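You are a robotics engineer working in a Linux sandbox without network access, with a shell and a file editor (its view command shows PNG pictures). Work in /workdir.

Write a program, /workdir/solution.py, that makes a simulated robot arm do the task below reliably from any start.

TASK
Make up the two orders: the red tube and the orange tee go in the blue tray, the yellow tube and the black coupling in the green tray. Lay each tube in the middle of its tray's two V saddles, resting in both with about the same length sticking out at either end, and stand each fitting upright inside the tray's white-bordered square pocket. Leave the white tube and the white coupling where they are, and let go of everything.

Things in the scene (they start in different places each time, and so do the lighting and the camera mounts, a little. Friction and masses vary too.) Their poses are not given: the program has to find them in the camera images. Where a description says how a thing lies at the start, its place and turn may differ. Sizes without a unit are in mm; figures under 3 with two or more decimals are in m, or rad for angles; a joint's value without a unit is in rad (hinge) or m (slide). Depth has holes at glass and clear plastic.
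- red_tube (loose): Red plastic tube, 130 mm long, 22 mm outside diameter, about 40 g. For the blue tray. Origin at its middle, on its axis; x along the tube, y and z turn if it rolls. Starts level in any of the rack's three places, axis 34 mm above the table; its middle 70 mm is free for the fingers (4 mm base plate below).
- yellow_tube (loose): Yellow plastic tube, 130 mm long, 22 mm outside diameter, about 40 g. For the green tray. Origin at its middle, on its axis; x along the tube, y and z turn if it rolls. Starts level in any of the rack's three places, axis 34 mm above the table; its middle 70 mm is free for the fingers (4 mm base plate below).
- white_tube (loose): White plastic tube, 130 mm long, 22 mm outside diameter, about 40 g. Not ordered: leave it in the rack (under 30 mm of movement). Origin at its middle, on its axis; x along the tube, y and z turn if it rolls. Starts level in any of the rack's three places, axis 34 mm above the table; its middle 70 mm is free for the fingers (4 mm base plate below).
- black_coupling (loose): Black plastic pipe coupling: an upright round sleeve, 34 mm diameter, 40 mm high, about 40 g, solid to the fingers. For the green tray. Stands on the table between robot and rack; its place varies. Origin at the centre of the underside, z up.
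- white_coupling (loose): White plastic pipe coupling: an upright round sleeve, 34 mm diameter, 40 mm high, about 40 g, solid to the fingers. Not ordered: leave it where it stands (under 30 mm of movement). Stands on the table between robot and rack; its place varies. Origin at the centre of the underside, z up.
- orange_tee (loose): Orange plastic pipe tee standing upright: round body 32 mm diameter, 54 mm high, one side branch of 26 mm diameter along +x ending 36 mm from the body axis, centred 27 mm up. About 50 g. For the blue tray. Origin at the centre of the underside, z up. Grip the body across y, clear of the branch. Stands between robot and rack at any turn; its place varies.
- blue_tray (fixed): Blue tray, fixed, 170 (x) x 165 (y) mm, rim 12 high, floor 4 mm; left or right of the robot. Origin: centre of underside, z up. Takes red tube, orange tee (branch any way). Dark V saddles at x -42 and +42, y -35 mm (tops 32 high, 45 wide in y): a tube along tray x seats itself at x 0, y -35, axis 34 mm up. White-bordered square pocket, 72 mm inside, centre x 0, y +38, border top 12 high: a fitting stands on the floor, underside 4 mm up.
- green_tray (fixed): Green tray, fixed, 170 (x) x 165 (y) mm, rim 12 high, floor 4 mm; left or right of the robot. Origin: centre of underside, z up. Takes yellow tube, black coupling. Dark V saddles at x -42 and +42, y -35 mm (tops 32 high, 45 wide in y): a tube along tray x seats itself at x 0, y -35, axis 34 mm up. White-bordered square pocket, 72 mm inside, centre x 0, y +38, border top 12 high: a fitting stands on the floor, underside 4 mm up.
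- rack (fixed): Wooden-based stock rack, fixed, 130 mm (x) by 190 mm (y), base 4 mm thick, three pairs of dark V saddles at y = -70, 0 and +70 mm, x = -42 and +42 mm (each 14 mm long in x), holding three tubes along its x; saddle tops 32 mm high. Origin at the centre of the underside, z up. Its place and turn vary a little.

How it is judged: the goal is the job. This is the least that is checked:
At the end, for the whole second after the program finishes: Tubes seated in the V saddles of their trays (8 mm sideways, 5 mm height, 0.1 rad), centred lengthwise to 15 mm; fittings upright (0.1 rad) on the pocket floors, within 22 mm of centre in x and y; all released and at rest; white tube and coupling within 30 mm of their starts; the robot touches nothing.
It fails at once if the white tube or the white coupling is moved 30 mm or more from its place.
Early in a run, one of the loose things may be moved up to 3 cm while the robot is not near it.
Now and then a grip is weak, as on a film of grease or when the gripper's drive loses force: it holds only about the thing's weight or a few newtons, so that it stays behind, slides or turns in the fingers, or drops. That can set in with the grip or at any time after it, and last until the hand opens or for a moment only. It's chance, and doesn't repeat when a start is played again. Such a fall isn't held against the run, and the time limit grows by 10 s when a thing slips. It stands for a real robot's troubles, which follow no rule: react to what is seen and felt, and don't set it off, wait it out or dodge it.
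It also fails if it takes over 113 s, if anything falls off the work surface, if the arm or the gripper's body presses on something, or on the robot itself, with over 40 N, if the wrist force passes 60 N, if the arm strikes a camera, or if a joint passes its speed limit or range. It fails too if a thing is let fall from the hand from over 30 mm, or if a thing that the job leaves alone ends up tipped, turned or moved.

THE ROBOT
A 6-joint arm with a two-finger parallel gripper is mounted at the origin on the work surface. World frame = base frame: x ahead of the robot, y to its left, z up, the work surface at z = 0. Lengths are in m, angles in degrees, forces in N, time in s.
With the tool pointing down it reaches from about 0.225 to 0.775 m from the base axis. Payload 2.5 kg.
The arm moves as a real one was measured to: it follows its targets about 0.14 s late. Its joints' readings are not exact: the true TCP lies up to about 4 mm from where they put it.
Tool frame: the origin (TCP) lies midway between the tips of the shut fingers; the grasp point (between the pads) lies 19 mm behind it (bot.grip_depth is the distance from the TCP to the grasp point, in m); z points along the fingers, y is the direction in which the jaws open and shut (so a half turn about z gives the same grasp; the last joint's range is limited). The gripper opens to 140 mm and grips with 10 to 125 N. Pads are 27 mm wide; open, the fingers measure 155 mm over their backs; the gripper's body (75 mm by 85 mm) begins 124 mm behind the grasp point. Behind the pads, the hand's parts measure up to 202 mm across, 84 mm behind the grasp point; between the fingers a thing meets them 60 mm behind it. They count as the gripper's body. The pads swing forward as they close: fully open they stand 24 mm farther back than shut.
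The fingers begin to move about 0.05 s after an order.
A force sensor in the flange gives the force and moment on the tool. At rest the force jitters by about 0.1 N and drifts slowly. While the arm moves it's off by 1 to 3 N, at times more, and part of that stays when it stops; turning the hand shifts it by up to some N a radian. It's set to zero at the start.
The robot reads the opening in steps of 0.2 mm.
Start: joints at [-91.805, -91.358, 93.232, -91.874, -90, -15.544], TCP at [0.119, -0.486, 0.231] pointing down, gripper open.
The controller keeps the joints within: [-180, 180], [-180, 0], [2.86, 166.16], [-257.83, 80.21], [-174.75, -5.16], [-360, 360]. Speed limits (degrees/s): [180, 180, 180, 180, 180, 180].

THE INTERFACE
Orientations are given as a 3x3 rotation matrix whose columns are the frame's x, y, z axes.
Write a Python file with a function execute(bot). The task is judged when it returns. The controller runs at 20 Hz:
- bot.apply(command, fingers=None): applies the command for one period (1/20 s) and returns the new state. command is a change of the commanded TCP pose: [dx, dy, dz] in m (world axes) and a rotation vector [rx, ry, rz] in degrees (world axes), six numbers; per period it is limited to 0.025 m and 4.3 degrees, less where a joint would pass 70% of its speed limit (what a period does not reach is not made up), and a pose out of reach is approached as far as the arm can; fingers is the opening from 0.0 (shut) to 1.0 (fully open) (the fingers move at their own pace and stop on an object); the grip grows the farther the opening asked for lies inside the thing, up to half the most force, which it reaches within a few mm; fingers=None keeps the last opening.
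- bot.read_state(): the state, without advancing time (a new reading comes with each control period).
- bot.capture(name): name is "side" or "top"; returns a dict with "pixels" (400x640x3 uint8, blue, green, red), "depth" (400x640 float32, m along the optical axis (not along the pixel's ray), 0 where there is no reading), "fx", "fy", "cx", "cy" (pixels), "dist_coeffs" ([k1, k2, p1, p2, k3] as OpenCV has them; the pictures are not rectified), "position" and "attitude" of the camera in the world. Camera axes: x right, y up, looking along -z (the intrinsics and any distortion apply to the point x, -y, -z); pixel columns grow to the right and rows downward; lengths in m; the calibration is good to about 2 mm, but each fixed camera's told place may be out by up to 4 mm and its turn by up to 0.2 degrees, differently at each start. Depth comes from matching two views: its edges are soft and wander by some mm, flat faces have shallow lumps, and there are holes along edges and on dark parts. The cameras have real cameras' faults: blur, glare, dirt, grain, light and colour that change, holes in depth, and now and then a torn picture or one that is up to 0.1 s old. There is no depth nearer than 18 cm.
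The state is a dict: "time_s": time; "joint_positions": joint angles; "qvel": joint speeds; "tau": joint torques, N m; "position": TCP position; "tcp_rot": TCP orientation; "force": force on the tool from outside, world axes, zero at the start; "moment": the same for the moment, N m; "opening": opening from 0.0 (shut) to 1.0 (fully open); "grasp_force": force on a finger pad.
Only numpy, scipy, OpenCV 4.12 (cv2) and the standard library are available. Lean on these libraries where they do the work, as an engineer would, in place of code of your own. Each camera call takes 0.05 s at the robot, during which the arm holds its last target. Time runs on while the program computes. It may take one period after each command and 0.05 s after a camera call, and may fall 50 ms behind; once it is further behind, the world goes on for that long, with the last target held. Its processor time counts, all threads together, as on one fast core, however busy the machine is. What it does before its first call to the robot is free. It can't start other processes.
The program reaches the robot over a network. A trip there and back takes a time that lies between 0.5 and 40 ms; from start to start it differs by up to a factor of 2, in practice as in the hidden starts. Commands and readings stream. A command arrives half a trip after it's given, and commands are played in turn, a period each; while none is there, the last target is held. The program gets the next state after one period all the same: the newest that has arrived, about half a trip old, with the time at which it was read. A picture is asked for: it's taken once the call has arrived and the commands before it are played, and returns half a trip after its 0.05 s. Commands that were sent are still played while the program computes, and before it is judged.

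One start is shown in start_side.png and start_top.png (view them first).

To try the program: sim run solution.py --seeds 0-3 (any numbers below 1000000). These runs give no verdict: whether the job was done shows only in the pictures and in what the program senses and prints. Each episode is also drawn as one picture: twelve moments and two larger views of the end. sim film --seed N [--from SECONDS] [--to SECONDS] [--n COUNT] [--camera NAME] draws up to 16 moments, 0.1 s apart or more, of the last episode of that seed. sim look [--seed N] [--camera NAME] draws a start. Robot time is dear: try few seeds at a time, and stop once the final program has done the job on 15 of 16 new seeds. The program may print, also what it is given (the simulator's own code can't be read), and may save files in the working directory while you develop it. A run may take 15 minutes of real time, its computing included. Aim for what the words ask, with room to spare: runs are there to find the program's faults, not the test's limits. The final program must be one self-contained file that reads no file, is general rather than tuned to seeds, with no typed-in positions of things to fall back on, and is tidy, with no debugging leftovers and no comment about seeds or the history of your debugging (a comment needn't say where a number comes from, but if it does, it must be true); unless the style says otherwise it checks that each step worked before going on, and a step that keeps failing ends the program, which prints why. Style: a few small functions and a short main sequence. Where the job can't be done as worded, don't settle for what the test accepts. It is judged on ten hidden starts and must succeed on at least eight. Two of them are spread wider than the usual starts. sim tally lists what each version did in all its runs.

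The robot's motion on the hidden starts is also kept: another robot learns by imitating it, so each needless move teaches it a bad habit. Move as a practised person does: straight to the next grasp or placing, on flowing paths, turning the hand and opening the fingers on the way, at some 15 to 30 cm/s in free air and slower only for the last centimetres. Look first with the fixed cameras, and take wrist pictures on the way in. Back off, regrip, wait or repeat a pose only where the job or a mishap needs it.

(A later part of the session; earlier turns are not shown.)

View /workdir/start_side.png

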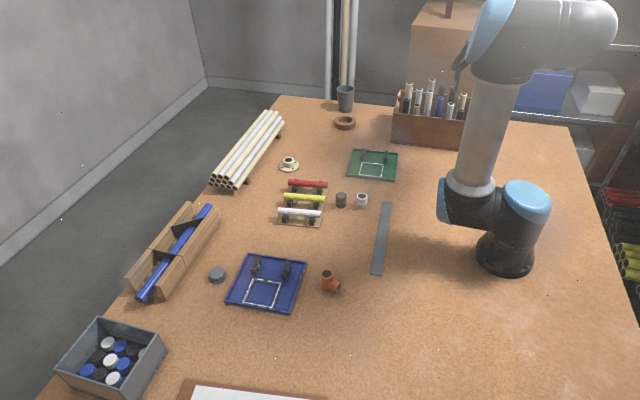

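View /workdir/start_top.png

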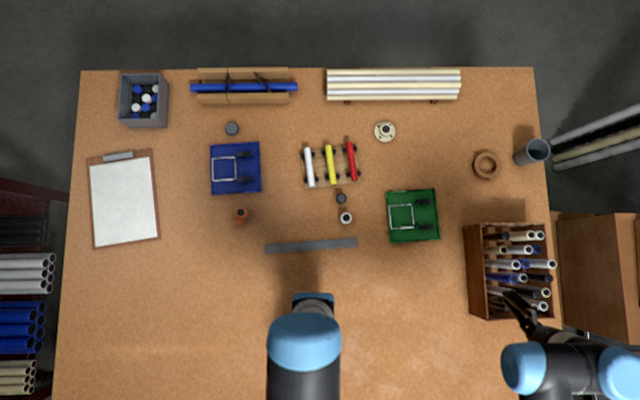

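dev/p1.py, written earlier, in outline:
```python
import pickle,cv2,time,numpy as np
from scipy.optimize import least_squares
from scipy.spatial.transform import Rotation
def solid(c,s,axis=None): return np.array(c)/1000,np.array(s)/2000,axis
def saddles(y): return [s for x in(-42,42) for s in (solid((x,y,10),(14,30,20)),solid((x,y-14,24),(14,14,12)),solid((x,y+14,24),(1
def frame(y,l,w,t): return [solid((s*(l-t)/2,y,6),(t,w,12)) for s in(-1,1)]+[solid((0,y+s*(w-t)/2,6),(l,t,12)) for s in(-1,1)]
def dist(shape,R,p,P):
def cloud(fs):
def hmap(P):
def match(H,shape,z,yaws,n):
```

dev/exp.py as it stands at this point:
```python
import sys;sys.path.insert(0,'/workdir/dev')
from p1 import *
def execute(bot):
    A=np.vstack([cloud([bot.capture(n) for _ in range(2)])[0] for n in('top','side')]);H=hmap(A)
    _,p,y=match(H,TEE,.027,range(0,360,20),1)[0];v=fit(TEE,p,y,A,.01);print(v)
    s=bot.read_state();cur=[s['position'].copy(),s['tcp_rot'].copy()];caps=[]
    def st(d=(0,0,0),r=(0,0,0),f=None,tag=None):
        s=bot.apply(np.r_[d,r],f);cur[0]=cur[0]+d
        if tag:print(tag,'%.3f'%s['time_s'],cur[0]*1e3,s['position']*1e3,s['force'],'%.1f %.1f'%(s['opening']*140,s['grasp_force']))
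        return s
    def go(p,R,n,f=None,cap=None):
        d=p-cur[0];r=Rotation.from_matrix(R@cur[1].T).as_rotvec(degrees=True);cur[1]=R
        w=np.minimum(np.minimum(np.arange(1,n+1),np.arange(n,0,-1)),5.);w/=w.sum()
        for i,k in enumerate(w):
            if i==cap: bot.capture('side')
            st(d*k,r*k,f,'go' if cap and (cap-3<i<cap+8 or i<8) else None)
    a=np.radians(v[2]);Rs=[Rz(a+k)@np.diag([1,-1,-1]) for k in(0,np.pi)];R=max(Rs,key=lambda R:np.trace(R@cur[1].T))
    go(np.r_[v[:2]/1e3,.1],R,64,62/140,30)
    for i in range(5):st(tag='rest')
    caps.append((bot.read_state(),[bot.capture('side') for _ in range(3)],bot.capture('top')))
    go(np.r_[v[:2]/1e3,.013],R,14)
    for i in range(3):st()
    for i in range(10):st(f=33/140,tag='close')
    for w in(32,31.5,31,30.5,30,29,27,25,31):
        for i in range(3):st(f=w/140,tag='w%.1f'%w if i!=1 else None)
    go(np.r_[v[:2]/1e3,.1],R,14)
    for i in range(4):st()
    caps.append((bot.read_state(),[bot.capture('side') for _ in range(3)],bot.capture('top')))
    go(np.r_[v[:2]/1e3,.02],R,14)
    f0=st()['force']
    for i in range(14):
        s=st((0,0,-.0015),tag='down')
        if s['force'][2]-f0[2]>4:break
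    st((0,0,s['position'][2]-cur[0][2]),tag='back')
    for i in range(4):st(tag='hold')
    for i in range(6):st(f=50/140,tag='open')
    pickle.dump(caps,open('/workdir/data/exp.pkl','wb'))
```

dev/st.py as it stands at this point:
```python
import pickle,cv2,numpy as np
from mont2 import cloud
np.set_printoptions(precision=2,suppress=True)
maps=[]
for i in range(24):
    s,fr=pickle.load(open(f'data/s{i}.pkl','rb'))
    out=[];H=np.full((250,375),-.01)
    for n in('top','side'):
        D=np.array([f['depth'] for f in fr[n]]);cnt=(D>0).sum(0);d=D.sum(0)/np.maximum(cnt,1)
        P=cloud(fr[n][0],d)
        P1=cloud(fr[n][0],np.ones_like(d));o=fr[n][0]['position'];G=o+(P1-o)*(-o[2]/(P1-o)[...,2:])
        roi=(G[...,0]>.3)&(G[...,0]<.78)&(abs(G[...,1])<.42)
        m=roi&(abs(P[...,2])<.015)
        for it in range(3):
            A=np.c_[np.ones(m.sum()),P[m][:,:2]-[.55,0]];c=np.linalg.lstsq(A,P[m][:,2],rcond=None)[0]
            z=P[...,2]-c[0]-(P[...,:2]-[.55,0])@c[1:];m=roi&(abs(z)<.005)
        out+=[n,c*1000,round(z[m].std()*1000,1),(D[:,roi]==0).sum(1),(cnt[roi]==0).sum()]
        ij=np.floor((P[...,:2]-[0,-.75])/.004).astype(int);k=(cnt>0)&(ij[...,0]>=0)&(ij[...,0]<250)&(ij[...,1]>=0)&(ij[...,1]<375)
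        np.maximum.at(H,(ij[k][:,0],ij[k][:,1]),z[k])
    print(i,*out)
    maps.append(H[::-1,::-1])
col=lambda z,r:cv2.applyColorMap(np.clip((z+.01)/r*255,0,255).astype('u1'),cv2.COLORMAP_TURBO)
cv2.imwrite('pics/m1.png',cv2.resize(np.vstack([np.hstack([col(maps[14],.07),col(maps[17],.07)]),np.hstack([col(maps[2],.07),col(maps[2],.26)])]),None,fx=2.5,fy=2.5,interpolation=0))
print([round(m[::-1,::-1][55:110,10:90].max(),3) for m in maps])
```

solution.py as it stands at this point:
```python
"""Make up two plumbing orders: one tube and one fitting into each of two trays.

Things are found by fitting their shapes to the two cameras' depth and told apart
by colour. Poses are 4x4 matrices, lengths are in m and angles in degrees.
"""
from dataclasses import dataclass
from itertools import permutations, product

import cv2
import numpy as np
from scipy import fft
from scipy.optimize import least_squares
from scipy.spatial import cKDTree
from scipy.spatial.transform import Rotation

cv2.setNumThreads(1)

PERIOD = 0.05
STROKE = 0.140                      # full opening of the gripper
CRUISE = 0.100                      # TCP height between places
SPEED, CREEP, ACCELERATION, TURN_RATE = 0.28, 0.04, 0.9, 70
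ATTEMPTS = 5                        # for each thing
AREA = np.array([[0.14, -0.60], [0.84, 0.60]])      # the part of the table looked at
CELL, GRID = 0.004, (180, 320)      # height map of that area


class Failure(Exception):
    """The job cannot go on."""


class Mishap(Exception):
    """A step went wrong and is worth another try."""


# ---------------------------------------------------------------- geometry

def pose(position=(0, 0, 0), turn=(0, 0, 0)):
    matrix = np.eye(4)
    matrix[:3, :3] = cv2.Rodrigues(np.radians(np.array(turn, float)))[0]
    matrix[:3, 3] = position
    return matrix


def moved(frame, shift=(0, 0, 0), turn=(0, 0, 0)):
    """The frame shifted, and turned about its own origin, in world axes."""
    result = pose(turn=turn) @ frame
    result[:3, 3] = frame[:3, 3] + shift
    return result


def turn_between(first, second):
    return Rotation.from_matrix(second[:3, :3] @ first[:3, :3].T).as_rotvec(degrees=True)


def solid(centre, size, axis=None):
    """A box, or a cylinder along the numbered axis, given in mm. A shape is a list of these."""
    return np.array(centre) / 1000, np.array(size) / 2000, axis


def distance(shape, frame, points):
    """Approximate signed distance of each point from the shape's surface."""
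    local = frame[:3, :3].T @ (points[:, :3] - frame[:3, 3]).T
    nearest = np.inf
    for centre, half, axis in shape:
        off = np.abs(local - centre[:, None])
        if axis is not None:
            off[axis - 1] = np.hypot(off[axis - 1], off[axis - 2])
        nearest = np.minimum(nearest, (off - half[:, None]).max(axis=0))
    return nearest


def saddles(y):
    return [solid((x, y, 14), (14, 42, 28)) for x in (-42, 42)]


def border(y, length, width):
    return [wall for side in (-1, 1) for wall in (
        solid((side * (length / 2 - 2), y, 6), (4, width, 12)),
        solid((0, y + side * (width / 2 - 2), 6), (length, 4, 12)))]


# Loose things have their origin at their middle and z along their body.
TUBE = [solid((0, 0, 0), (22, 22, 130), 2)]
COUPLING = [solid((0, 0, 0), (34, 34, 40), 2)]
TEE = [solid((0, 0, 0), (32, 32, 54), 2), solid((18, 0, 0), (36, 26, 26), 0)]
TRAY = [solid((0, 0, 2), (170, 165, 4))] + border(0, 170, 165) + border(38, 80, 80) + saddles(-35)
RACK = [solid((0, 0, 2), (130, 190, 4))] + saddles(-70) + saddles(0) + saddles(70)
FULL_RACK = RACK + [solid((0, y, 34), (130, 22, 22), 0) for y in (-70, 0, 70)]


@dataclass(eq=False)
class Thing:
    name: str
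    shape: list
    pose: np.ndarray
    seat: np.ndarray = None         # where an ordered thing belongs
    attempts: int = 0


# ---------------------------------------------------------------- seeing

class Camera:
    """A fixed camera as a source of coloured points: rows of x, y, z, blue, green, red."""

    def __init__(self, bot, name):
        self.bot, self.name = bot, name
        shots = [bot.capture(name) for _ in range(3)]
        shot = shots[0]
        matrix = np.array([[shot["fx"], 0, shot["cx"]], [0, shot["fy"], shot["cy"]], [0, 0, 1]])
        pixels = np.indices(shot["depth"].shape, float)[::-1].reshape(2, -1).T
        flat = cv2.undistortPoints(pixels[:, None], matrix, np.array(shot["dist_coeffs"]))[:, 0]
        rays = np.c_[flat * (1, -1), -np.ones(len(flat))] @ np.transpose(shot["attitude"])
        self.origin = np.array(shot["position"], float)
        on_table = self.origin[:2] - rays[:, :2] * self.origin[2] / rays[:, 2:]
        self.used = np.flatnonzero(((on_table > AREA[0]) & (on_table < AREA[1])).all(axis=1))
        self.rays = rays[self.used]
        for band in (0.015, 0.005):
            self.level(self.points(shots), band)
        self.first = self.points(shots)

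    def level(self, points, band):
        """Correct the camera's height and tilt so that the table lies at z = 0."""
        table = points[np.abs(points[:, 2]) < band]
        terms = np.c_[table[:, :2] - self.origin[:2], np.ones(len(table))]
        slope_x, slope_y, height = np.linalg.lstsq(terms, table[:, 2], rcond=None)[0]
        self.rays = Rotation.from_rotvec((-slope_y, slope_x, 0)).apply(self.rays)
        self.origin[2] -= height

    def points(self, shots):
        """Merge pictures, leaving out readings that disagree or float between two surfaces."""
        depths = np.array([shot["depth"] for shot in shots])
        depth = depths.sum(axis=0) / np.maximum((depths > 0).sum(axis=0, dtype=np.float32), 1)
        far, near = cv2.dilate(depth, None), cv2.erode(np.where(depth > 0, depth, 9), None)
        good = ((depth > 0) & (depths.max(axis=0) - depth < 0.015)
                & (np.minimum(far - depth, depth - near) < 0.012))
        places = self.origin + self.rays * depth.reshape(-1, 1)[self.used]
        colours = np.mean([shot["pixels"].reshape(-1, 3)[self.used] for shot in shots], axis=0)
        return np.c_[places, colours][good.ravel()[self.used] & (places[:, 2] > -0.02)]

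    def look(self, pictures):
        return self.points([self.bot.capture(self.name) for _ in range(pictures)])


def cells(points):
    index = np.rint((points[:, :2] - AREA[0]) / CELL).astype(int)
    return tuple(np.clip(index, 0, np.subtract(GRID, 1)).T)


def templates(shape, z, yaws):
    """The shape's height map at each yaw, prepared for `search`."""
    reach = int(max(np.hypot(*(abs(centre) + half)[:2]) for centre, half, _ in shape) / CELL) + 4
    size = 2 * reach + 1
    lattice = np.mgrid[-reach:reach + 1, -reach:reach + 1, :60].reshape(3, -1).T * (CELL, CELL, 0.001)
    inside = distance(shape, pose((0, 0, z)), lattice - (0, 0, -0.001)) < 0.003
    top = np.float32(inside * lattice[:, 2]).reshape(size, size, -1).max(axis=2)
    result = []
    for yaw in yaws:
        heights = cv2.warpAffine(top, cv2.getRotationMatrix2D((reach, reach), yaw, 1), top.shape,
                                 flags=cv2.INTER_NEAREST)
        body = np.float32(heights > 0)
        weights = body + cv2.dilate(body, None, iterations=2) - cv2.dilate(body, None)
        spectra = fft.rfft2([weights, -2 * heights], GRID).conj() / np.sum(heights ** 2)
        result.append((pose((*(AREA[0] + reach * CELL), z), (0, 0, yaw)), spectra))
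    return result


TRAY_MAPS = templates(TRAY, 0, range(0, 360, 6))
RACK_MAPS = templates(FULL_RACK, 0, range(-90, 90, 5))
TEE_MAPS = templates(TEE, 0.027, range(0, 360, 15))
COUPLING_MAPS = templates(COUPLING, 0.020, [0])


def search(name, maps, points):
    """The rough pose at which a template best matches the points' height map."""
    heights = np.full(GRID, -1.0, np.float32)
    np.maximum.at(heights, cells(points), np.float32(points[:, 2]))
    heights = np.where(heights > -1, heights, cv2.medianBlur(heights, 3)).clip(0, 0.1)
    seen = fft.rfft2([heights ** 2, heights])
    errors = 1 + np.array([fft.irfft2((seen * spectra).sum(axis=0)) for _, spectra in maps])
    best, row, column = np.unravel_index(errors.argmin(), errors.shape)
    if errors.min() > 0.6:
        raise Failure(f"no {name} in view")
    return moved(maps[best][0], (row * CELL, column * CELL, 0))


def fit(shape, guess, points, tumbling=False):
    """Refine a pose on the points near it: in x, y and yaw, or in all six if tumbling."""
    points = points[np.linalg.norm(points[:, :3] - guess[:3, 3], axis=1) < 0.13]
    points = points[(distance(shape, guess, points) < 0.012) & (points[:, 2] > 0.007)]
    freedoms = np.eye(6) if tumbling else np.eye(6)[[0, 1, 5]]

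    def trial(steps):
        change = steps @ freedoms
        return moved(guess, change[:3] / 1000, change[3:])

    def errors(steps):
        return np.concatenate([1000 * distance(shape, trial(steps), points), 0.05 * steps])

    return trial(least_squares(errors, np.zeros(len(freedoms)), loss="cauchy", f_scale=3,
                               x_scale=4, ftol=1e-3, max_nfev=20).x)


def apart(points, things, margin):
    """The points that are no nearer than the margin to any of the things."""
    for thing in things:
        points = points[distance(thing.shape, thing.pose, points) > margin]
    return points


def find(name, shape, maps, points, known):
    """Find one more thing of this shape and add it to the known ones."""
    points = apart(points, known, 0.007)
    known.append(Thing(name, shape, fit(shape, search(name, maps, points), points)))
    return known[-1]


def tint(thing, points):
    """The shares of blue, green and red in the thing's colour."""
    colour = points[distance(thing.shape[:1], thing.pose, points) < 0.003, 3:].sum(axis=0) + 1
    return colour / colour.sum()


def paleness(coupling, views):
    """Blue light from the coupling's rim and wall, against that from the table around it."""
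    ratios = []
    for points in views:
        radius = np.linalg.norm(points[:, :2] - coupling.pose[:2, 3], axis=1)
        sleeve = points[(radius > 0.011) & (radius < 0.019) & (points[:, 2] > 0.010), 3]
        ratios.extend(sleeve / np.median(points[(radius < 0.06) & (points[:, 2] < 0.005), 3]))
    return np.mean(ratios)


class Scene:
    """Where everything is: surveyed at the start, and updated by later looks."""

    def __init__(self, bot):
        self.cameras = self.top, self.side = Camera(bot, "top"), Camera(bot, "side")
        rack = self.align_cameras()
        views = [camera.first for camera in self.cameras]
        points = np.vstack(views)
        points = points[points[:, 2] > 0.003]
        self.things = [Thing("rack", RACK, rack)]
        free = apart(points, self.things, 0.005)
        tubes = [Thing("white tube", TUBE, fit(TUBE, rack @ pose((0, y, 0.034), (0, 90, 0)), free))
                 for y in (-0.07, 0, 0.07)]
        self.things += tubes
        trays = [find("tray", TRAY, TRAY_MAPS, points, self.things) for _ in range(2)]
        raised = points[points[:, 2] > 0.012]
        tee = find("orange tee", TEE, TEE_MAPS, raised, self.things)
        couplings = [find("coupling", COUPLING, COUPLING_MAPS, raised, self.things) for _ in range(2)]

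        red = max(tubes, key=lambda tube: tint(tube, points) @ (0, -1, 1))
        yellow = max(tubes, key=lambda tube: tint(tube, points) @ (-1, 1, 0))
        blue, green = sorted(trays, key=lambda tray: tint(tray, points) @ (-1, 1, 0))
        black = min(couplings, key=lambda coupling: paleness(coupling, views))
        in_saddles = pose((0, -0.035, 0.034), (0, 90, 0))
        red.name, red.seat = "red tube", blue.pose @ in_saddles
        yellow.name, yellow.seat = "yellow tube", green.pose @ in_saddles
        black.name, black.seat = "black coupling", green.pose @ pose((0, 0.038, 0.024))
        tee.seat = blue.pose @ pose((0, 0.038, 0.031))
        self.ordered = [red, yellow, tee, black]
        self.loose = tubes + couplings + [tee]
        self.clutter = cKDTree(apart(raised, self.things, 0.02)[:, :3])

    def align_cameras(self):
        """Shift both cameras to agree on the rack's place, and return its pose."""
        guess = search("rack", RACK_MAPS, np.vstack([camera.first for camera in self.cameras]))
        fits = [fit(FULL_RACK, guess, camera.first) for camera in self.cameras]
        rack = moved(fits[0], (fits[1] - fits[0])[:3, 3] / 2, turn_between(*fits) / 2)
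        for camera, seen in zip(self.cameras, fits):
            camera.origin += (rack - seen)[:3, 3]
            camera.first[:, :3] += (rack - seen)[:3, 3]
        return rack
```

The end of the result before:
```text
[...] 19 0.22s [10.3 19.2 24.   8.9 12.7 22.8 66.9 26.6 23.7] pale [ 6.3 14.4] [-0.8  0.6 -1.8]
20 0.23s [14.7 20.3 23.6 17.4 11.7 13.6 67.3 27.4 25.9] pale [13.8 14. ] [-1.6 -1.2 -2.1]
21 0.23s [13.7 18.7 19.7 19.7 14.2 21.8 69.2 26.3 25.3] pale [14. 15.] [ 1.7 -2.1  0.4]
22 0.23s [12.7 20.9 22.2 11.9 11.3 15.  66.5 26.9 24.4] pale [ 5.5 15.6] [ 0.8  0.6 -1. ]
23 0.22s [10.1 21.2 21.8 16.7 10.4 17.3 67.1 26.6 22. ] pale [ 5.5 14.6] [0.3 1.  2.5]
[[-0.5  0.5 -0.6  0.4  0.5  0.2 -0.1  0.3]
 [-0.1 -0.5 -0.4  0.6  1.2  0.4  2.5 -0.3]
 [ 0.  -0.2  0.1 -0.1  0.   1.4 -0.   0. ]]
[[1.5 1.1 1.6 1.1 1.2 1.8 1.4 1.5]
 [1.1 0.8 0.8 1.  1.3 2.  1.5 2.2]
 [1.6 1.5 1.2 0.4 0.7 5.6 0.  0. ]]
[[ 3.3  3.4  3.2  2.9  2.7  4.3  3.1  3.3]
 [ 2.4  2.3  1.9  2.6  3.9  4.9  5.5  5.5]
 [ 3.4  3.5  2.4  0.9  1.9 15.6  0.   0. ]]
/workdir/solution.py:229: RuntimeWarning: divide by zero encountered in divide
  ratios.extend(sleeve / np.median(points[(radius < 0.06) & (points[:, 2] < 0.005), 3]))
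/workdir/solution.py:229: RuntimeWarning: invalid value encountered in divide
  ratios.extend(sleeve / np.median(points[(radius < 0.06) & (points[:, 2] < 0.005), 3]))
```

```bash
cd /workdir; sed -i 's/lattice - (0, 0, -0.001)) < 0.003/lattice) < 0.0015/' solution.py; cat > dev/h.py <<'E'
from p1 import *
ims=[]
for s,side,top in pickle.load(open('data/exp.pkl','rb')):
    P,c=cloud(side);L=(P-s['position'])@s['tcp_rot'];L=L[(abs(L[:,0])<.04)&(abs(L[:,1])<.11)&(L[:,2]<.02)&(L[:,2]>-.2)]
    im=np.full((660,660,3),255,'u1')
    for k in range(0,660,30):im[k]=220;im[:,k]=220
    im[600]=0;im[:,330]=0
    for p in L:cv2.circle(im,(int(330+p[1]*3000),int(600+p[2]*3000)),2,(200,0,0),-1)
    ims.append(im)
ims.append(cv2.resize(side[0]['pixels'][135:245,285:395],None,fx=6,fy=6,interpolation=2))
cv2.imwrite('pics/m1.png',np.hstack(ims))
E
python3 dev/h.py
```

View /workdir/pics/m1.png

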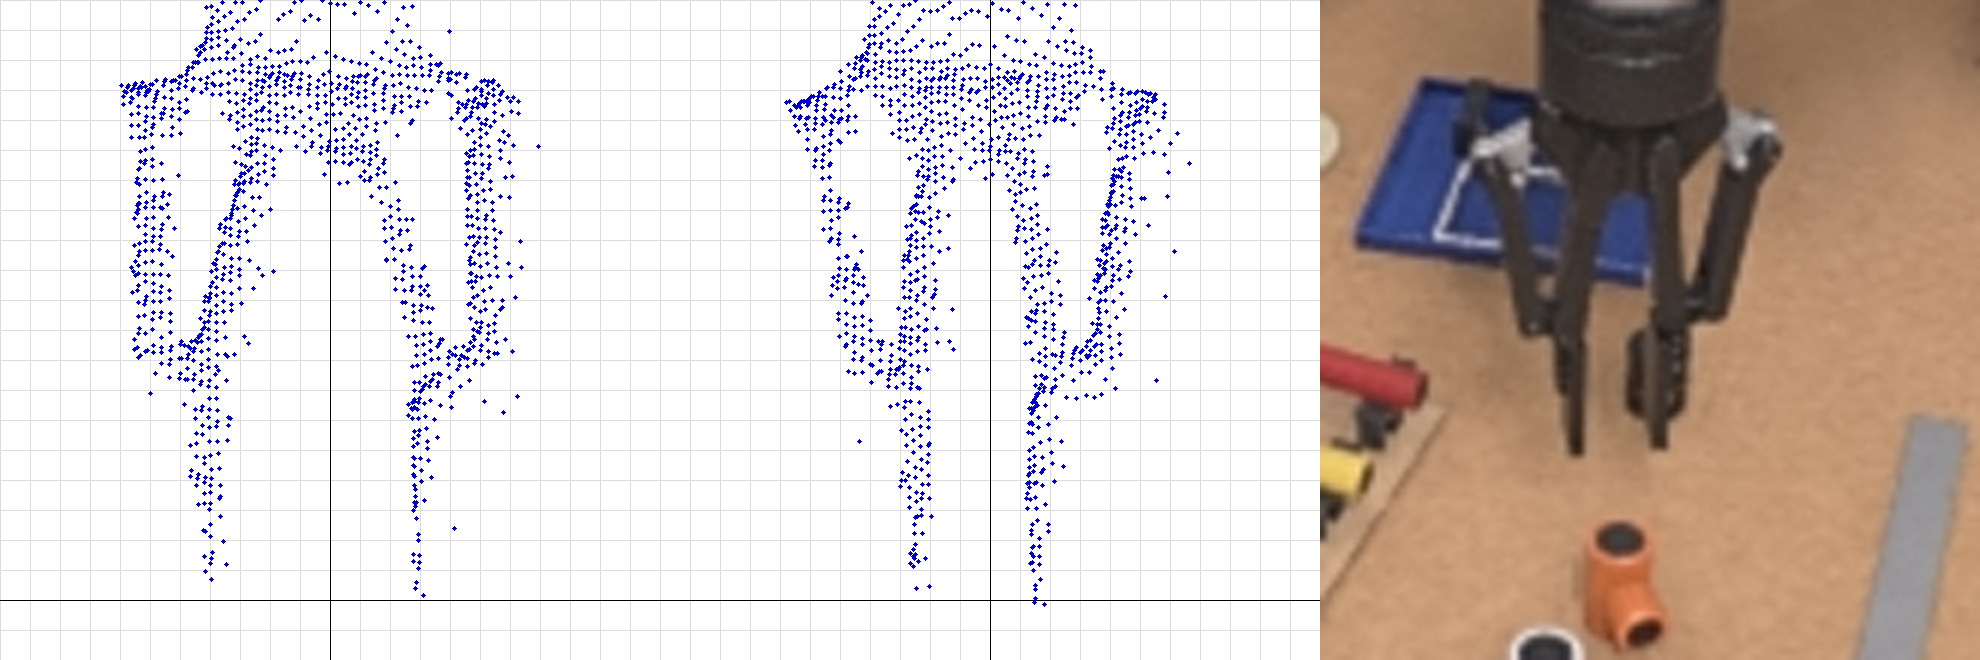

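```bash
cd /workdir; python3 - <<'E'
s=open('solution.py').read()
s=s.replace('''def find(name, shape, maps, points, known):
    """Find one more thing of this shape and add it to the known ones."""
    points = apart(points, known, 0.007)
    known.append(Thing(name, shape, fit(shape, search(name, maps, points), points)))
''','''def find(name, shape, maps, points, known, above):
    """Find one more thing of this shape by what stands above a height; add it to the known ones."""
    points = apart(points, known, 0.007)
    guess = search(name, maps, points[points[:, 2] > above])
    known.append(Thing(name, shape, fit(shape, guess, points)))
''')
s=s.replace('TRAY_MAPS, points, self.things)','TRAY_MAPS, points, self.things, 0)').replace('''        raised = points[points[:, 2] > 0.012]
''','').replace('TEE_MAPS, raised, self.things)','TEE_MAPS, points, self.things, 0.012)').replace('''COUPLING_MAPS, raised, self.things) for''','''COUPLING_MAPS, points, self.things, 0.034)
                     for''').replace('cKDTree(apart(raised, self.things, 0.02)[:, :3])','cKDTree(dense(apart(points[points[:, 2] > 0.009], self.things, 0.015)))')
s=s.replace('''def fit(shape, guess, points, tumbling=False):
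    """Refine a pose on the points near it: in x, y and yaw, or in all six if tumbling."""''','''def fit(shape, guess, points, free=(0, 1, 5)):
    """Refine a pose on the points near it. `free` picks from x, y, z and the turns about them."""''').replace('np.eye(6) if tumbling else np.eye(6)[[0, 1, 5]]','np.eye(6)[list(free)]')
s=s.replace('''def saddles(y):''','''def surface(shape, frame):
    """Points spread over the shape's surface."""
    extent = np.max([np.abs(centre) + half for centre, half, _ in shape], axis=0)
    lattice = np.stack(np.meshgrid(*[np.linspace(-e, e, int(e / 0.002)) for e in extent]), -1)
    lattice = lattice.reshape(-1, 3) @ frame[:3, :3].T + frame[:3, 3]
    return lattice[np.abs(distance(shape, frame, lattice) + 0.001) < 0.0015]


def hand(opening):
    """The fingers, their linkage and the gripper's body, in the tool frame."""
    gap = 1000 * opening
    return [solid((0, side * (gap / 2 + 5), -36), (27, 10, 72)) for side in (-1, 1)] + [
        solid((0, 0, -107), (36, gap + 70, 70)), solid((0, 0, -192), (75, 136, 100))]


def saddles(y):''')
s=s.replace('''def find(name''','''def dense(points):
    """The places of the points, without the stray ones."""
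    places = points[:, :3]
    return places[cKDTree(places).query(places, [6], distance_upper_bound=0.008)[0][:, 0] < 1]


def largest_blob(points):
    image = np.zeros(GRID, np.uint8)
    image[cells(points)] = 1
    labels = cv2.connectedComponents(cv2.dilate(image, None, iterations=2))[1][cells(points)]
    return points[labels == np.bincount(labels, minlength=1).argmax()]


def agreement(shape, frame, points):
    """From 0 to 1, how well the points lie on the shape."""
    return np.mean(np.exp(-(distance(shape, frame, points) / 0.004) ** 2))


def resting_pose(shape, blob):
    """The pose, standing or lying, that best explains a blob of points."""
    def best_fit(tilt, depth, free):
        centre = (*blob[:, :2].mean(axis=0), np.percentile(blob[:, 2], 90) - depth)
        rolls = (90, -90) if tilt and shape is TEE else (0,)
        guesses = [pose(centre, (0, 0, yaw)) @ pose(turn=(0, tilt, 0)) @ pose(turn=(0, 0, roll))
                   @ pose((-0.007 * (shape is TEE), 0, 0))
                   for yaw, roll in product(range(0, 180 if tilt else 360, 15), rolls)]
        guesses.sort(key=score)
        return max((fit(shape, fit(shape, guess, blob), blob, free) for guess in guesses[:-6:-2]),
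                   key=score)

    def score(frame):
        return agreement(shape, frame, blob)

    radius, _, half_length = shape[0][1]
    standing, lying = best_fit(0, half_length, (0, 1, 2, 5)), best_fit(90, radius, range(6))
    return lying if abs(lying[2, 2]) < 0.9 and score(lying) > score(standing) else standing


def find(name''',1)
s+='''
    def blob(self, thing, points, radius):
        """The largest group of points within a radius of the thing that nothing else explains."""
        points = points[distance(thing.shape, thing.pose, points) < radius]
        points = apart(points, [other for other in self.things if other is not thing], 0.005)
        new = self.clutter.query(points[:, :3], distance_upper_bound=0.009)[0] > 1
        return largest_blob(dense(points[new]))

    def view(self, cameras, pictures):
        """New points from between the table and the raised hand."""
        points = np.vstack([camera.look(pictures) for camera in cameras])
        return points[(points[:, 2] > 0.011) & (points[:, 2] < 0.08)]

    def update(self, points):
        """Follow the things that are seen beside their known place, and return them."""
        shifted = []
        for thing in self.loose:
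            blob = self.blob(thing, points, 0.035)
            if len(blob) < MIN_POINTS:
                continue
            shift = np.linalg.norm((fit(thing.shape, thing.pose, blob) - thing.pose)[:3, 3])
            if shift > 0.006 or agreement(thing.shape, thing.pose, blob) < 0.45:
                thing.pose = resting_pose(thing.shape, blob)
                shifted.append(thing)
        return shifted

    def locate(self, thing, points, radius):
        """Take the thing's pose afresh; False if it is not clearly seen."""
        blob = self.blob(thing, points, radius)
        if len(blob) < MIN_POINTS:
            return False
        found = resting_pose(thing.shape, blob)
        if agreement(thing.shape, found, blob) < 0.55:
            return False
        thing.pose = found
        return True

    def obstacles(self, place, but=None):
        """Points on everything around a place."""
        near = [thing for thing in self.things
                if thing is not but and np.linalg.norm((thing.pose - place)[:3, 3]) < 0.18]
        points = np.vstack([self.clutter.data] + [surface(thing.shape, thing.pose) for thing in near])
        return points[(np.linalg.norm(points[:, :2] - place[:2, 3], axis=1) < 0.05 + points[:, 2])
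                      & (points[:, 2] > 0.006)]


# ---------------------------------------------------------------- planning

def seated(thing):
    """Whether the thing is where its order wants it."""
    across, sideways, along = np.abs((np.linalg.inv(thing.seat) @ thing.pose)[:3, 3])
    aligned = abs(thing.seat[:3, 2] @ thing.pose[:3, 2]) > np.cos(np.radians(6))
    if thing.shape is TUBE:
        return aligned and max(across, sideways) < 0.006 and along < 0.011
    return aligned and max(across, sideways) < 0.015 and along < 0.007


def crowding(tool, opening, obstacles):
    """A cost, in degrees of turning, for a hand that comes near to something."""
    gap = distance(hand(opening), tool, obstacles).min(initial=0.014)
    return (14 - 1000 * gap) ** 2


def holds(thing):
    """Ways to hold a thing, as (tool pose, width, turn that rights the thing).

    The jaws close level and across the body. For a thing that has toppled, the hand
    leans one way by half the turn at the grasp, and the other way at the placing.
    """
    axis, width = thing.pose[:3, 2], 2 * thing.shape[0][1][0]
    centre = thing.pose[:3, 3].copy()
    if abs(axis[2]) > 0.99:
        yaw = np.degrees(np.arctan2(thing.pose[1, 0], thing.pose[0, 0]))
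        yaws = yaw + np.arange(0, 360, 180 if thing.shape is TEE else 10)
    else:
        axis = axis * np.sign(axis[:2] @ -centre[:2])
        yaws = np.degrees(np.arctan2(axis[1], axis[0])) + np.array([0, 180])
        if thing.shape is TEE and abs(thing.pose[2, 0]) < 0.7:
            centre, width = centre + 0.010 * thing.pose[:3, 0], 0.052
    for yaw in yaws:
        down = pose(centre, (0, 0, yaw)) @ pose(turn=(180, 0, 0))
        ahead, jaws = down[:3, 0], down[:3, 1]
        lean = np.degrees(np.arctan2(axis @ ahead, axis[2]))
        if thing.shape is TUBE:
            lean = lean % 180 - 90
        tool = moved(down, turn=-jaws * lean / 2) @ pose((0, 0, 0.019))
        tip = tool[2, 3] - 0.0135 * abs(tool[2, 0])
        too_low = max(0, min(0.011, centre[2] - 0.006) - tip)
        yield tool @ pose((0, 0, too_low / tool[2, 2])), width, jaws * lean


def plan(scene, thing, start):
    """The grasp and placing with the most room for the hand and the least turning."""
    options, obstacles = [], scene.obstacles(thing.pose)
    for (tool, width, righting), play in product(holds(thing), (0.032, 0.022, 0.016, 0.012)):
        turn = np.linalg.norm(turn_between(start, tool))
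        if turn < 135:
            cost = turn + crowding(tool, width + play, obstacles)
            options.append((cost, tool, width, width + play, righting))
    _, grasp, width, opening, righting = min(options, key=lambda option: option[0])

    in_hand = np.linalg.inv(thing.pose) @ grasp
    righted = moved(thing.pose, (thing.seat - thing.pose)[:3, 3], righting)
    yaws = range(-180, 180, 10)
    if thing.shape is TUBE:
        yaw = np.angle(complex(*thing.seat[:2, 2]) / complex(*righted[:2, 2]), deg=True)
        yaws = [(yaw + 90) % 180 - 90]
    obstacles = scene.obstacles(thing.seat, but=thing)
    places = {yaw: moved(righted, turn=(0, 0, yaw)) @ in_hand for yaw in yaws}
    yaw = min(yaws, key=lambda yaw: abs(yaw) + crowding(places[yaw], width + RELEASE, obstacles))
    return grasp, opening, width, places[yaw]


def next_thing(scene, start):
    """The thing to fetch next for the shortest way through the rest of the job."""
    def empty_travel(order):
        origins = [start] + [thing.seat for thing in order]
        return sum(np.linalg.norm((thing.pose - origin)[:2, 3]) for thing, origin in zip(order, origins))

    order = min(permutations(thing for thing in scene.ordered if not seated(thing)), key=empty_travel)
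    return order[0] if order else None


def raised(frame):
    return moved(frame, (0, 0, max(0, CRUISE - frame[2, 3])))


def route(start, goal, creep=0.0):
    """One pose a period: up, over and down with rounded corners, creeping at the end."""
    turn = turn_between(start, goal)
    sweep = np.linalg.norm(turn) * SPEED / TURN_RATE + 1e-6     # the turn, as a fourth coordinate
    corners = np.c_[[frame[:3, 3] for frame in (start, raised(start), raised(goal), goal)],
                    (0, 0, sweep, sweep)]
    t = np.linspace(0, 1, 20)[:, None]
    curve = [corners[:1]]
    for end, corner, other, share in ((*corners[:3], t), (*corners[:0:-1], 1 - t)):
        over = (other - corner) * min(0.5, 0.07 / np.linalg.norm(other - corner))
        curve.append(corner + (1 - share) ** 2 * 0.55 * (end - corner) + share ** 2 * over)
    curve = np.vstack(curve + [corners[3:]])
    steps = np.diff(curve, axis=0)
    lengths = np.r_[0, np.cumsum(np.maximum(np.linalg.norm(steps[:, :3], axis=1), steps[:, 3]))]
    path, gone, speed = [], 0, 0
    while gone < lengths[-1]:
        braking = np.sqrt(CREEP ** 2 + ACCELERATION * max(0, lengths[-1] - creep - gone))
        speed = min(SPEED, speed + ACCELERATION * PERIOD, braking)
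        gone += speed * PERIOD
        *position, turned = (np.interp(gone, lengths, column) for column in curve.T)
        path.append(moved(start, position - start[:3, 3], turn * turned / sweep))
    return path


# ---------------------------------------------------------------- moving

class Arm:
    """Plays paths while watching the wrist force and the grip."""

    def __init__(self, bot):
        self.bot, self.state = bot, bot.read_state()
        self.target, self.fingers = self.pose(), self.opening()
        self.free_force = self.state["force"]       # the reading without contact, which drifts
        self.held = None                            # width of the thing in the hand

    def pose(self):
        frame = pose(self.state["position"])
        frame[:3, :3] = self.state["tcp_rot"]
        return frame

    def opening(self):
        return self.state["opening"] * STROKE

    def step(self, target):
        command = np.r_[(target - self.target)[:3, 3], turn_between(self.target, target)]
        self.state, self.target = self.bot.apply(command, self.fingers / STROKE), target

    def touching(self):
        change = self.state["force"] - self.free_force
        self.free_force = self.free_force + np.clip(change, -0.3, 0.3)
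        return np.linalg.norm(change) > CONTACT

    def follow(self, path, opening=None):
        """Play a path, setting the opening once clear of things; False if it ends in a contact."""
        for target in path:
            if opening and self.state["position"][2] > 0.06:
                self.fingers = opening
            rising = target[2, 3] > self.target[2, 3] + 1e-4
            self.step(target)
            if self.held and self.opening() < self.held - 0.001 and self.state["grasp_force"] < 1:
                raise Mishap("it slipped from the fingers")
            if self.touching() and not rising:
                self.step(self.pose())
                return False
        return True

    def settle(self):
        """Wait for the arm to catch up with its target."""
        for _ in range(8):
            if np.linalg.norm((self.pose() - self.target)[:3, 3]) < 0.0015:
                return
            self.step(self.target)

    def grip(self, width):
        self.fingers = width - SQUEEZE
        for _ in range(10):
            before = self.opening()
            self.step(self.target)
            if self.state["grasp_force"] > 2 and abs(self.opening() - before) < 0.0005:
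                self.held = width
                return
        raise Mishap("the fingers closed on nothing")

    def release(self):
        self.held, self.fingers = None, self.opening() + RELEASE
        for _ in range(10):
            self.step(self.target)
            if self.opening() > self.fingers - 0.004:
                return


def pick(arm, scene, thing):
    """Grasp a thing, with a glance on the way down in case it has moved. Returns where to put it."""
    for _ in range(ATTEMPTS):
        grasp, opening, width, place = plan(scene, thing, arm.target)
        path = route(arm.target, grasp)
        descent = sum(1 for _ in takewhile(lambda frame: frame[2, 3] < CRUISE - 0.012, path[::-1]))
        if not arm.follow(path[:-descent], opening):
            raise Mishap("the hand met something on the way")
        shifted = scene.update(scene.view([scene.side], 1))
        if all(distance(other.shape, other.pose, grasp[None, :3, 3]) > 0.06 for other in shifted):
            break
    if not arm.follow(path[-descent:], opening) and arm.target[2, 3] > grasp[2, 3] + 0.006:
        raise Mishap("the fingers landed on something")
    arm.grip(width)
    return place


def put(arm, thing, place):
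    """Carry the held thing to its place, set it down and let go."""
    if arm.follow(route(arm.target, place, creep=0.008)):
        arm.settle()
    arm.release()
    if np.linalg.norm((arm.pose() - place)[:3, 3]) > 0.008:
        raise Mishap("it touched down early")
    thing.pose = thing.seat


def execute(bot):
    arm, scene = Arm(bot), Scene(bot)
    while thing := next_thing(scene, arm.target):
        put(arm, thing, pick(arm, scene, thing))
    arm.follow(route(arm.target, raised(arm.target)))
    arm.settle()
    points = scene.view(scene.cameras, 2)
    for thing in scene.ordered:
        print(thing.name, scene.locate(thing, points, 0.035), seated(thing))
'''
s=s.replace('permutations, product','permutations, product, takewhile').replace('''ATTEMPTS = 5 ''','''SQUEEZE, RELEASE = 0.002, 0.016
CONTACT = 7
MIN_POINTS = 40
ATTEMPTS = 5 ''')
open('solution.py','w').write(s)
E
cat > dev/wrap.py <<'E'
import sys,pickle,time,traceback;sys.path.insert(0,'/workdir')
import numpy as np, solution as S
np.set_printoptions(precision=1,suppress=True,linewidth=200)
class W:
    def __init__(s,b):s.b=b;s.log=[];s.caps=[];s.grip_depth=b.grip_depth;s.last=b.read_state()
    def read_state(s):return s.b.read_state()
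    def apply(s,c,fingers=None):
        s.last=s.b.apply(c,fingers);s.log.append((np.array(c),fingers,s.last,sys._getframe(2).f_code.co_name));return s.last
    def capture(s,n):
        f=s.b.capture(n);s.caps.append((n,s.last,f));return f
def execute(bot,main=None):
    w=W(bot);sc=[];i0,u0=S.Scene.__init__,S.Scene.update
    def init(s,b):i0(s,b);sc.append(s)
    def upd(s,*a):
        old={t:t.pose for t in s.loose};r=u0(s,*a)
        for t in r:print('%.1f shifted'%w.last['time_s'],t.name,(t.pose-old[t])[:3,3]*1e3,t.pose[:3,2]*10)
        return r
    S.Scene.__init__,S.Scene.update=init,upd
    try:(main or S.execute)(w)
    except Exception:print(traceback.format_exc())
    finally:
        S.Scene.__init__,S.Scene.update=i0,u0
        fn='/workdir/data/r%d.pkl'%(time.time_ns()//10**6%10**8);pickle.dump((w.log,w.caps),open(fn,'wb'));print(fn)
        for t in sc[0].ordered:print(' ',t.name,(np.linalg.inv(t.seat)@t.pose)[:3,3]*1e3,'%.1f'%np.degrees(np.arccos(min(1,abs(t.seat[:3,2]@t.pose[:3,2])))),end=';')
E
cat > dev/lg.py <<'E'
import sys,pickle,numpy as np
np.set_printoptions(precision=1,suppress=True,linewidth=200)
log,caps=pickle.load(open(sys.argv[1],'rb'))
ev=np.array([l[2]['time_s'] for l in log if l[3] in('grip','release')])
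for c,f,s,w in log:
    t=s['time_s']
    if (float(sys.argv[2])<t<float(sys.argv[3])) if len(sys.argv)>2 else np.abs(ev-t-.08).min()<.26:
        print('%.2f'%t,w,c[:3]*1e3,s['position']*1e3,'F',s['force'],'ask %.1f op %.1f g %.1f'%(f*140,s['opening']*140,s['grasp_force']))
E
OMP_NUM_THREADS=1 python3 dev/t1.py | head -24; sim run dev/wrap.py --seeds 9
```

```text
0 0.28s [11.6 17.1 19.7 12.7 16.2 16.4 64.2 27.4 10.1] pale [ 6.7 18.5] [-1.6 -0.1  0.8]
1 0.25s [11.9 19.2 19.5 10.9 14.9 26.5 66.1 29.3 10.1] pale [ 5.6 16.9] [ 1.3 -2.5 -1. ]
2 0.26s [11.4 20.8 22.4  5.7 16.3 23.5 63.7 25.6  9.4] pale [ 5.7 18.3] [-1.2  0.8 -0.4]
3 0.24s [ 9.1 19.2 21.  12.8 10.4 29.3 65.6 25.3  8.6] pale [ 5.4 19.9] [ 1.5 -0.5 -4.4]
4 0.27s [12.3 18.8 22.2 17.5 22.1 23.5 66.8 26.8 12.4] pale [ 7.6 20.3] [ 0.6 -0.8  3.2]
5 0.27s [ 9.5 17.1 19.7 10.8 14.9 27.8 64.  26.1 10.8] pale [ 5.7 14.8] [-0.5  0.3 -0.8]
6 0.26s [11.9 18.3 20.4 11.3 18.  22.1 64.6 26.3 12.3] pale [ 5.3 14.3] [-0.9 -0.5  1.3]
7 0.27s [13.2 17.5 20.7 10.1 13.5 25.  63.6 26.6 11.9] pale [ 5.7 16.4] [ 2.5  1.7 -0.2]
8 0.24s [ 9.8 21.8 22.7 11.2 14.9 22.1 67.2 25.4 13.1] pale [ 6.3 19.9] [-0.3  0.2  0.7]
9 0.25s [11.8 17.  24.3 16.5 17.7 22.2 64.4 26.7  9.7] pale [ 5.7 16.8] [-0.7 -1.1  0.2]
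10 0.26s [12.4 17.6 24.9 10.2 16.3 17.6 64.1 26.8  7.8] pale [ 7.4 15.8] [ 3.3 -2.9 -2.5]
11 0.26s [12.4 18.9 23.7  9.3 17.8 19.3 65.7 27.2  9.2] pale [ 5.6 16.7] [-0.2  2.9 -0.5]
12 0.26s [11.9 20.7 22.7  6.9 24.9 29.2 63.3 28.2  9.7] pale [ 6.2 13.9] [1.5 2.6 2. ]
13 0.24s [ 9.8 17.8 20.4  8.5 19.4 26.3 65.7 27.9 10.1] pale [ 5.6 17.4] [ 0.1 -0.5 -0.8]
14 0.25s [ 8.5 18.8 20.7 10.1 11.9 25.  63.6 27.5  9.3] pale [ 7.1 15. ] [-2.1  1.2  2.3]
15 0.25s [10.7 20.4 20.5 10.5 19.3 26.4 65.  28.2 10.7] pale [ 5.3 15.3] [ 1.1  0.3 -0.2]
16 0.26s [11.9 16.6 20.6  9.5 12.  16.3 65.8 24.9 12.2] pale [ 6.1 13.6] [ 1.4 -2.1 -0.9]
17 0.24s [12.2 18.2 22.7 15.5  6.2 25.1 65.4 26.6 10.9] pale [ 6.5 14.4] [ 2.5 -1.2  0.6]
18 0.25s [10.7 17.2 20.2 10.5 10.6 17.9 63.8 25.1 10.7] pale [ 7.2 15.2] [-0.1 -0.5  5.4]
19 0.24s [ 9.  18.7 21.7  7.9 22.1 22.2 63.9 25.6 12.4] pale [ 6.3 18.5] [-0.8  0.6 -1.8]
20 0.25s [13.6 19.4 21.1 14.1 10.5 30.8 65.5 26.8 11.9] pale [ 5.4 13.8] [-1.6 -1.2 -2.1]
21 0.26s [11.8 18.3 19.  16.5 20.6 24.9 66.7 26.2 11.9] pale [ 5.8 15.1] [ 1.7 -2.1  0.4]
22 0.26s [12.1 21.  21.4  8.7 12.  24.9 64.7 26.9 10.7] pale [ 5.5 16.5] [ 0.8  0.6 -1. ]
23 0.24s [ 9.4 19.7 22.1 13.8 19.4 26.5 63.1 26.3  9.8] pale [ 5.5 13.9] [0.3 1.  2.5]
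seed 9: ran (18.86 s, 0.21 s of it while the program computed)
  peaks (forces smoothed over 0.04 s; joint_speed as a share of its limit): {'wrist_N': 24.96, 'joint_speed': 0.38}
  printed:
    2.6 shifted orange tee [-14.4  20.4  -0.3] [ 0.  0. 10.]
    8.2 shifted red tube [-0.8 11.4  1.5] [-9.6  2.3  1.2]
    12.5 shifted red tube [ 0.7 -8.2 -4.8] [10.  -0.4 -0.2]
    12.9 shifted orange tee [5.4 2.3 1. ] [ 5.2  0.4 -8.6]
    Traceback (most recent call last):
      File "/workdir/dev/wrap.py", line 19, in execute
        try:(main or S.execute)(w)
            ~~~~~~~~~~~~~~~~~~~^^^
      File "/workdir/solution.py", line 579, in execute
        put(arm, thing, pick(arm, scene, thing))
        ~~~^^^^^^^^^^^^^^^^^^^^^^^^^^^^^^^^^^^^^
      File "/workdir/solution.py", line 568, in put
        if arm.follow(route(arm.target, place, creep=0.008)):
           ~~~~~~~~~~^^^^^^^^^^^^^^^^^^^^^^^^^^^^^^^^^^^^^^^
      File "/workdir/solution.py", line 518, in follow
        raise Mishap("it slipped from the fingers")
    solution.Mishap: it slipped from the fingers
    
    /workdir/data/r88652866.pkl
      red tube [ 0.  0. -0.] 0.0;  yellow tube [   0.  -337.2  103.5] 14.6;  orange tee [5.6 1.7 1. ] 31.1;  black coupling [ 0. -0.  0.] 0.0;
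seed 9 drawn, picture: /workdir/pics/film_26_9.png
1 run
```

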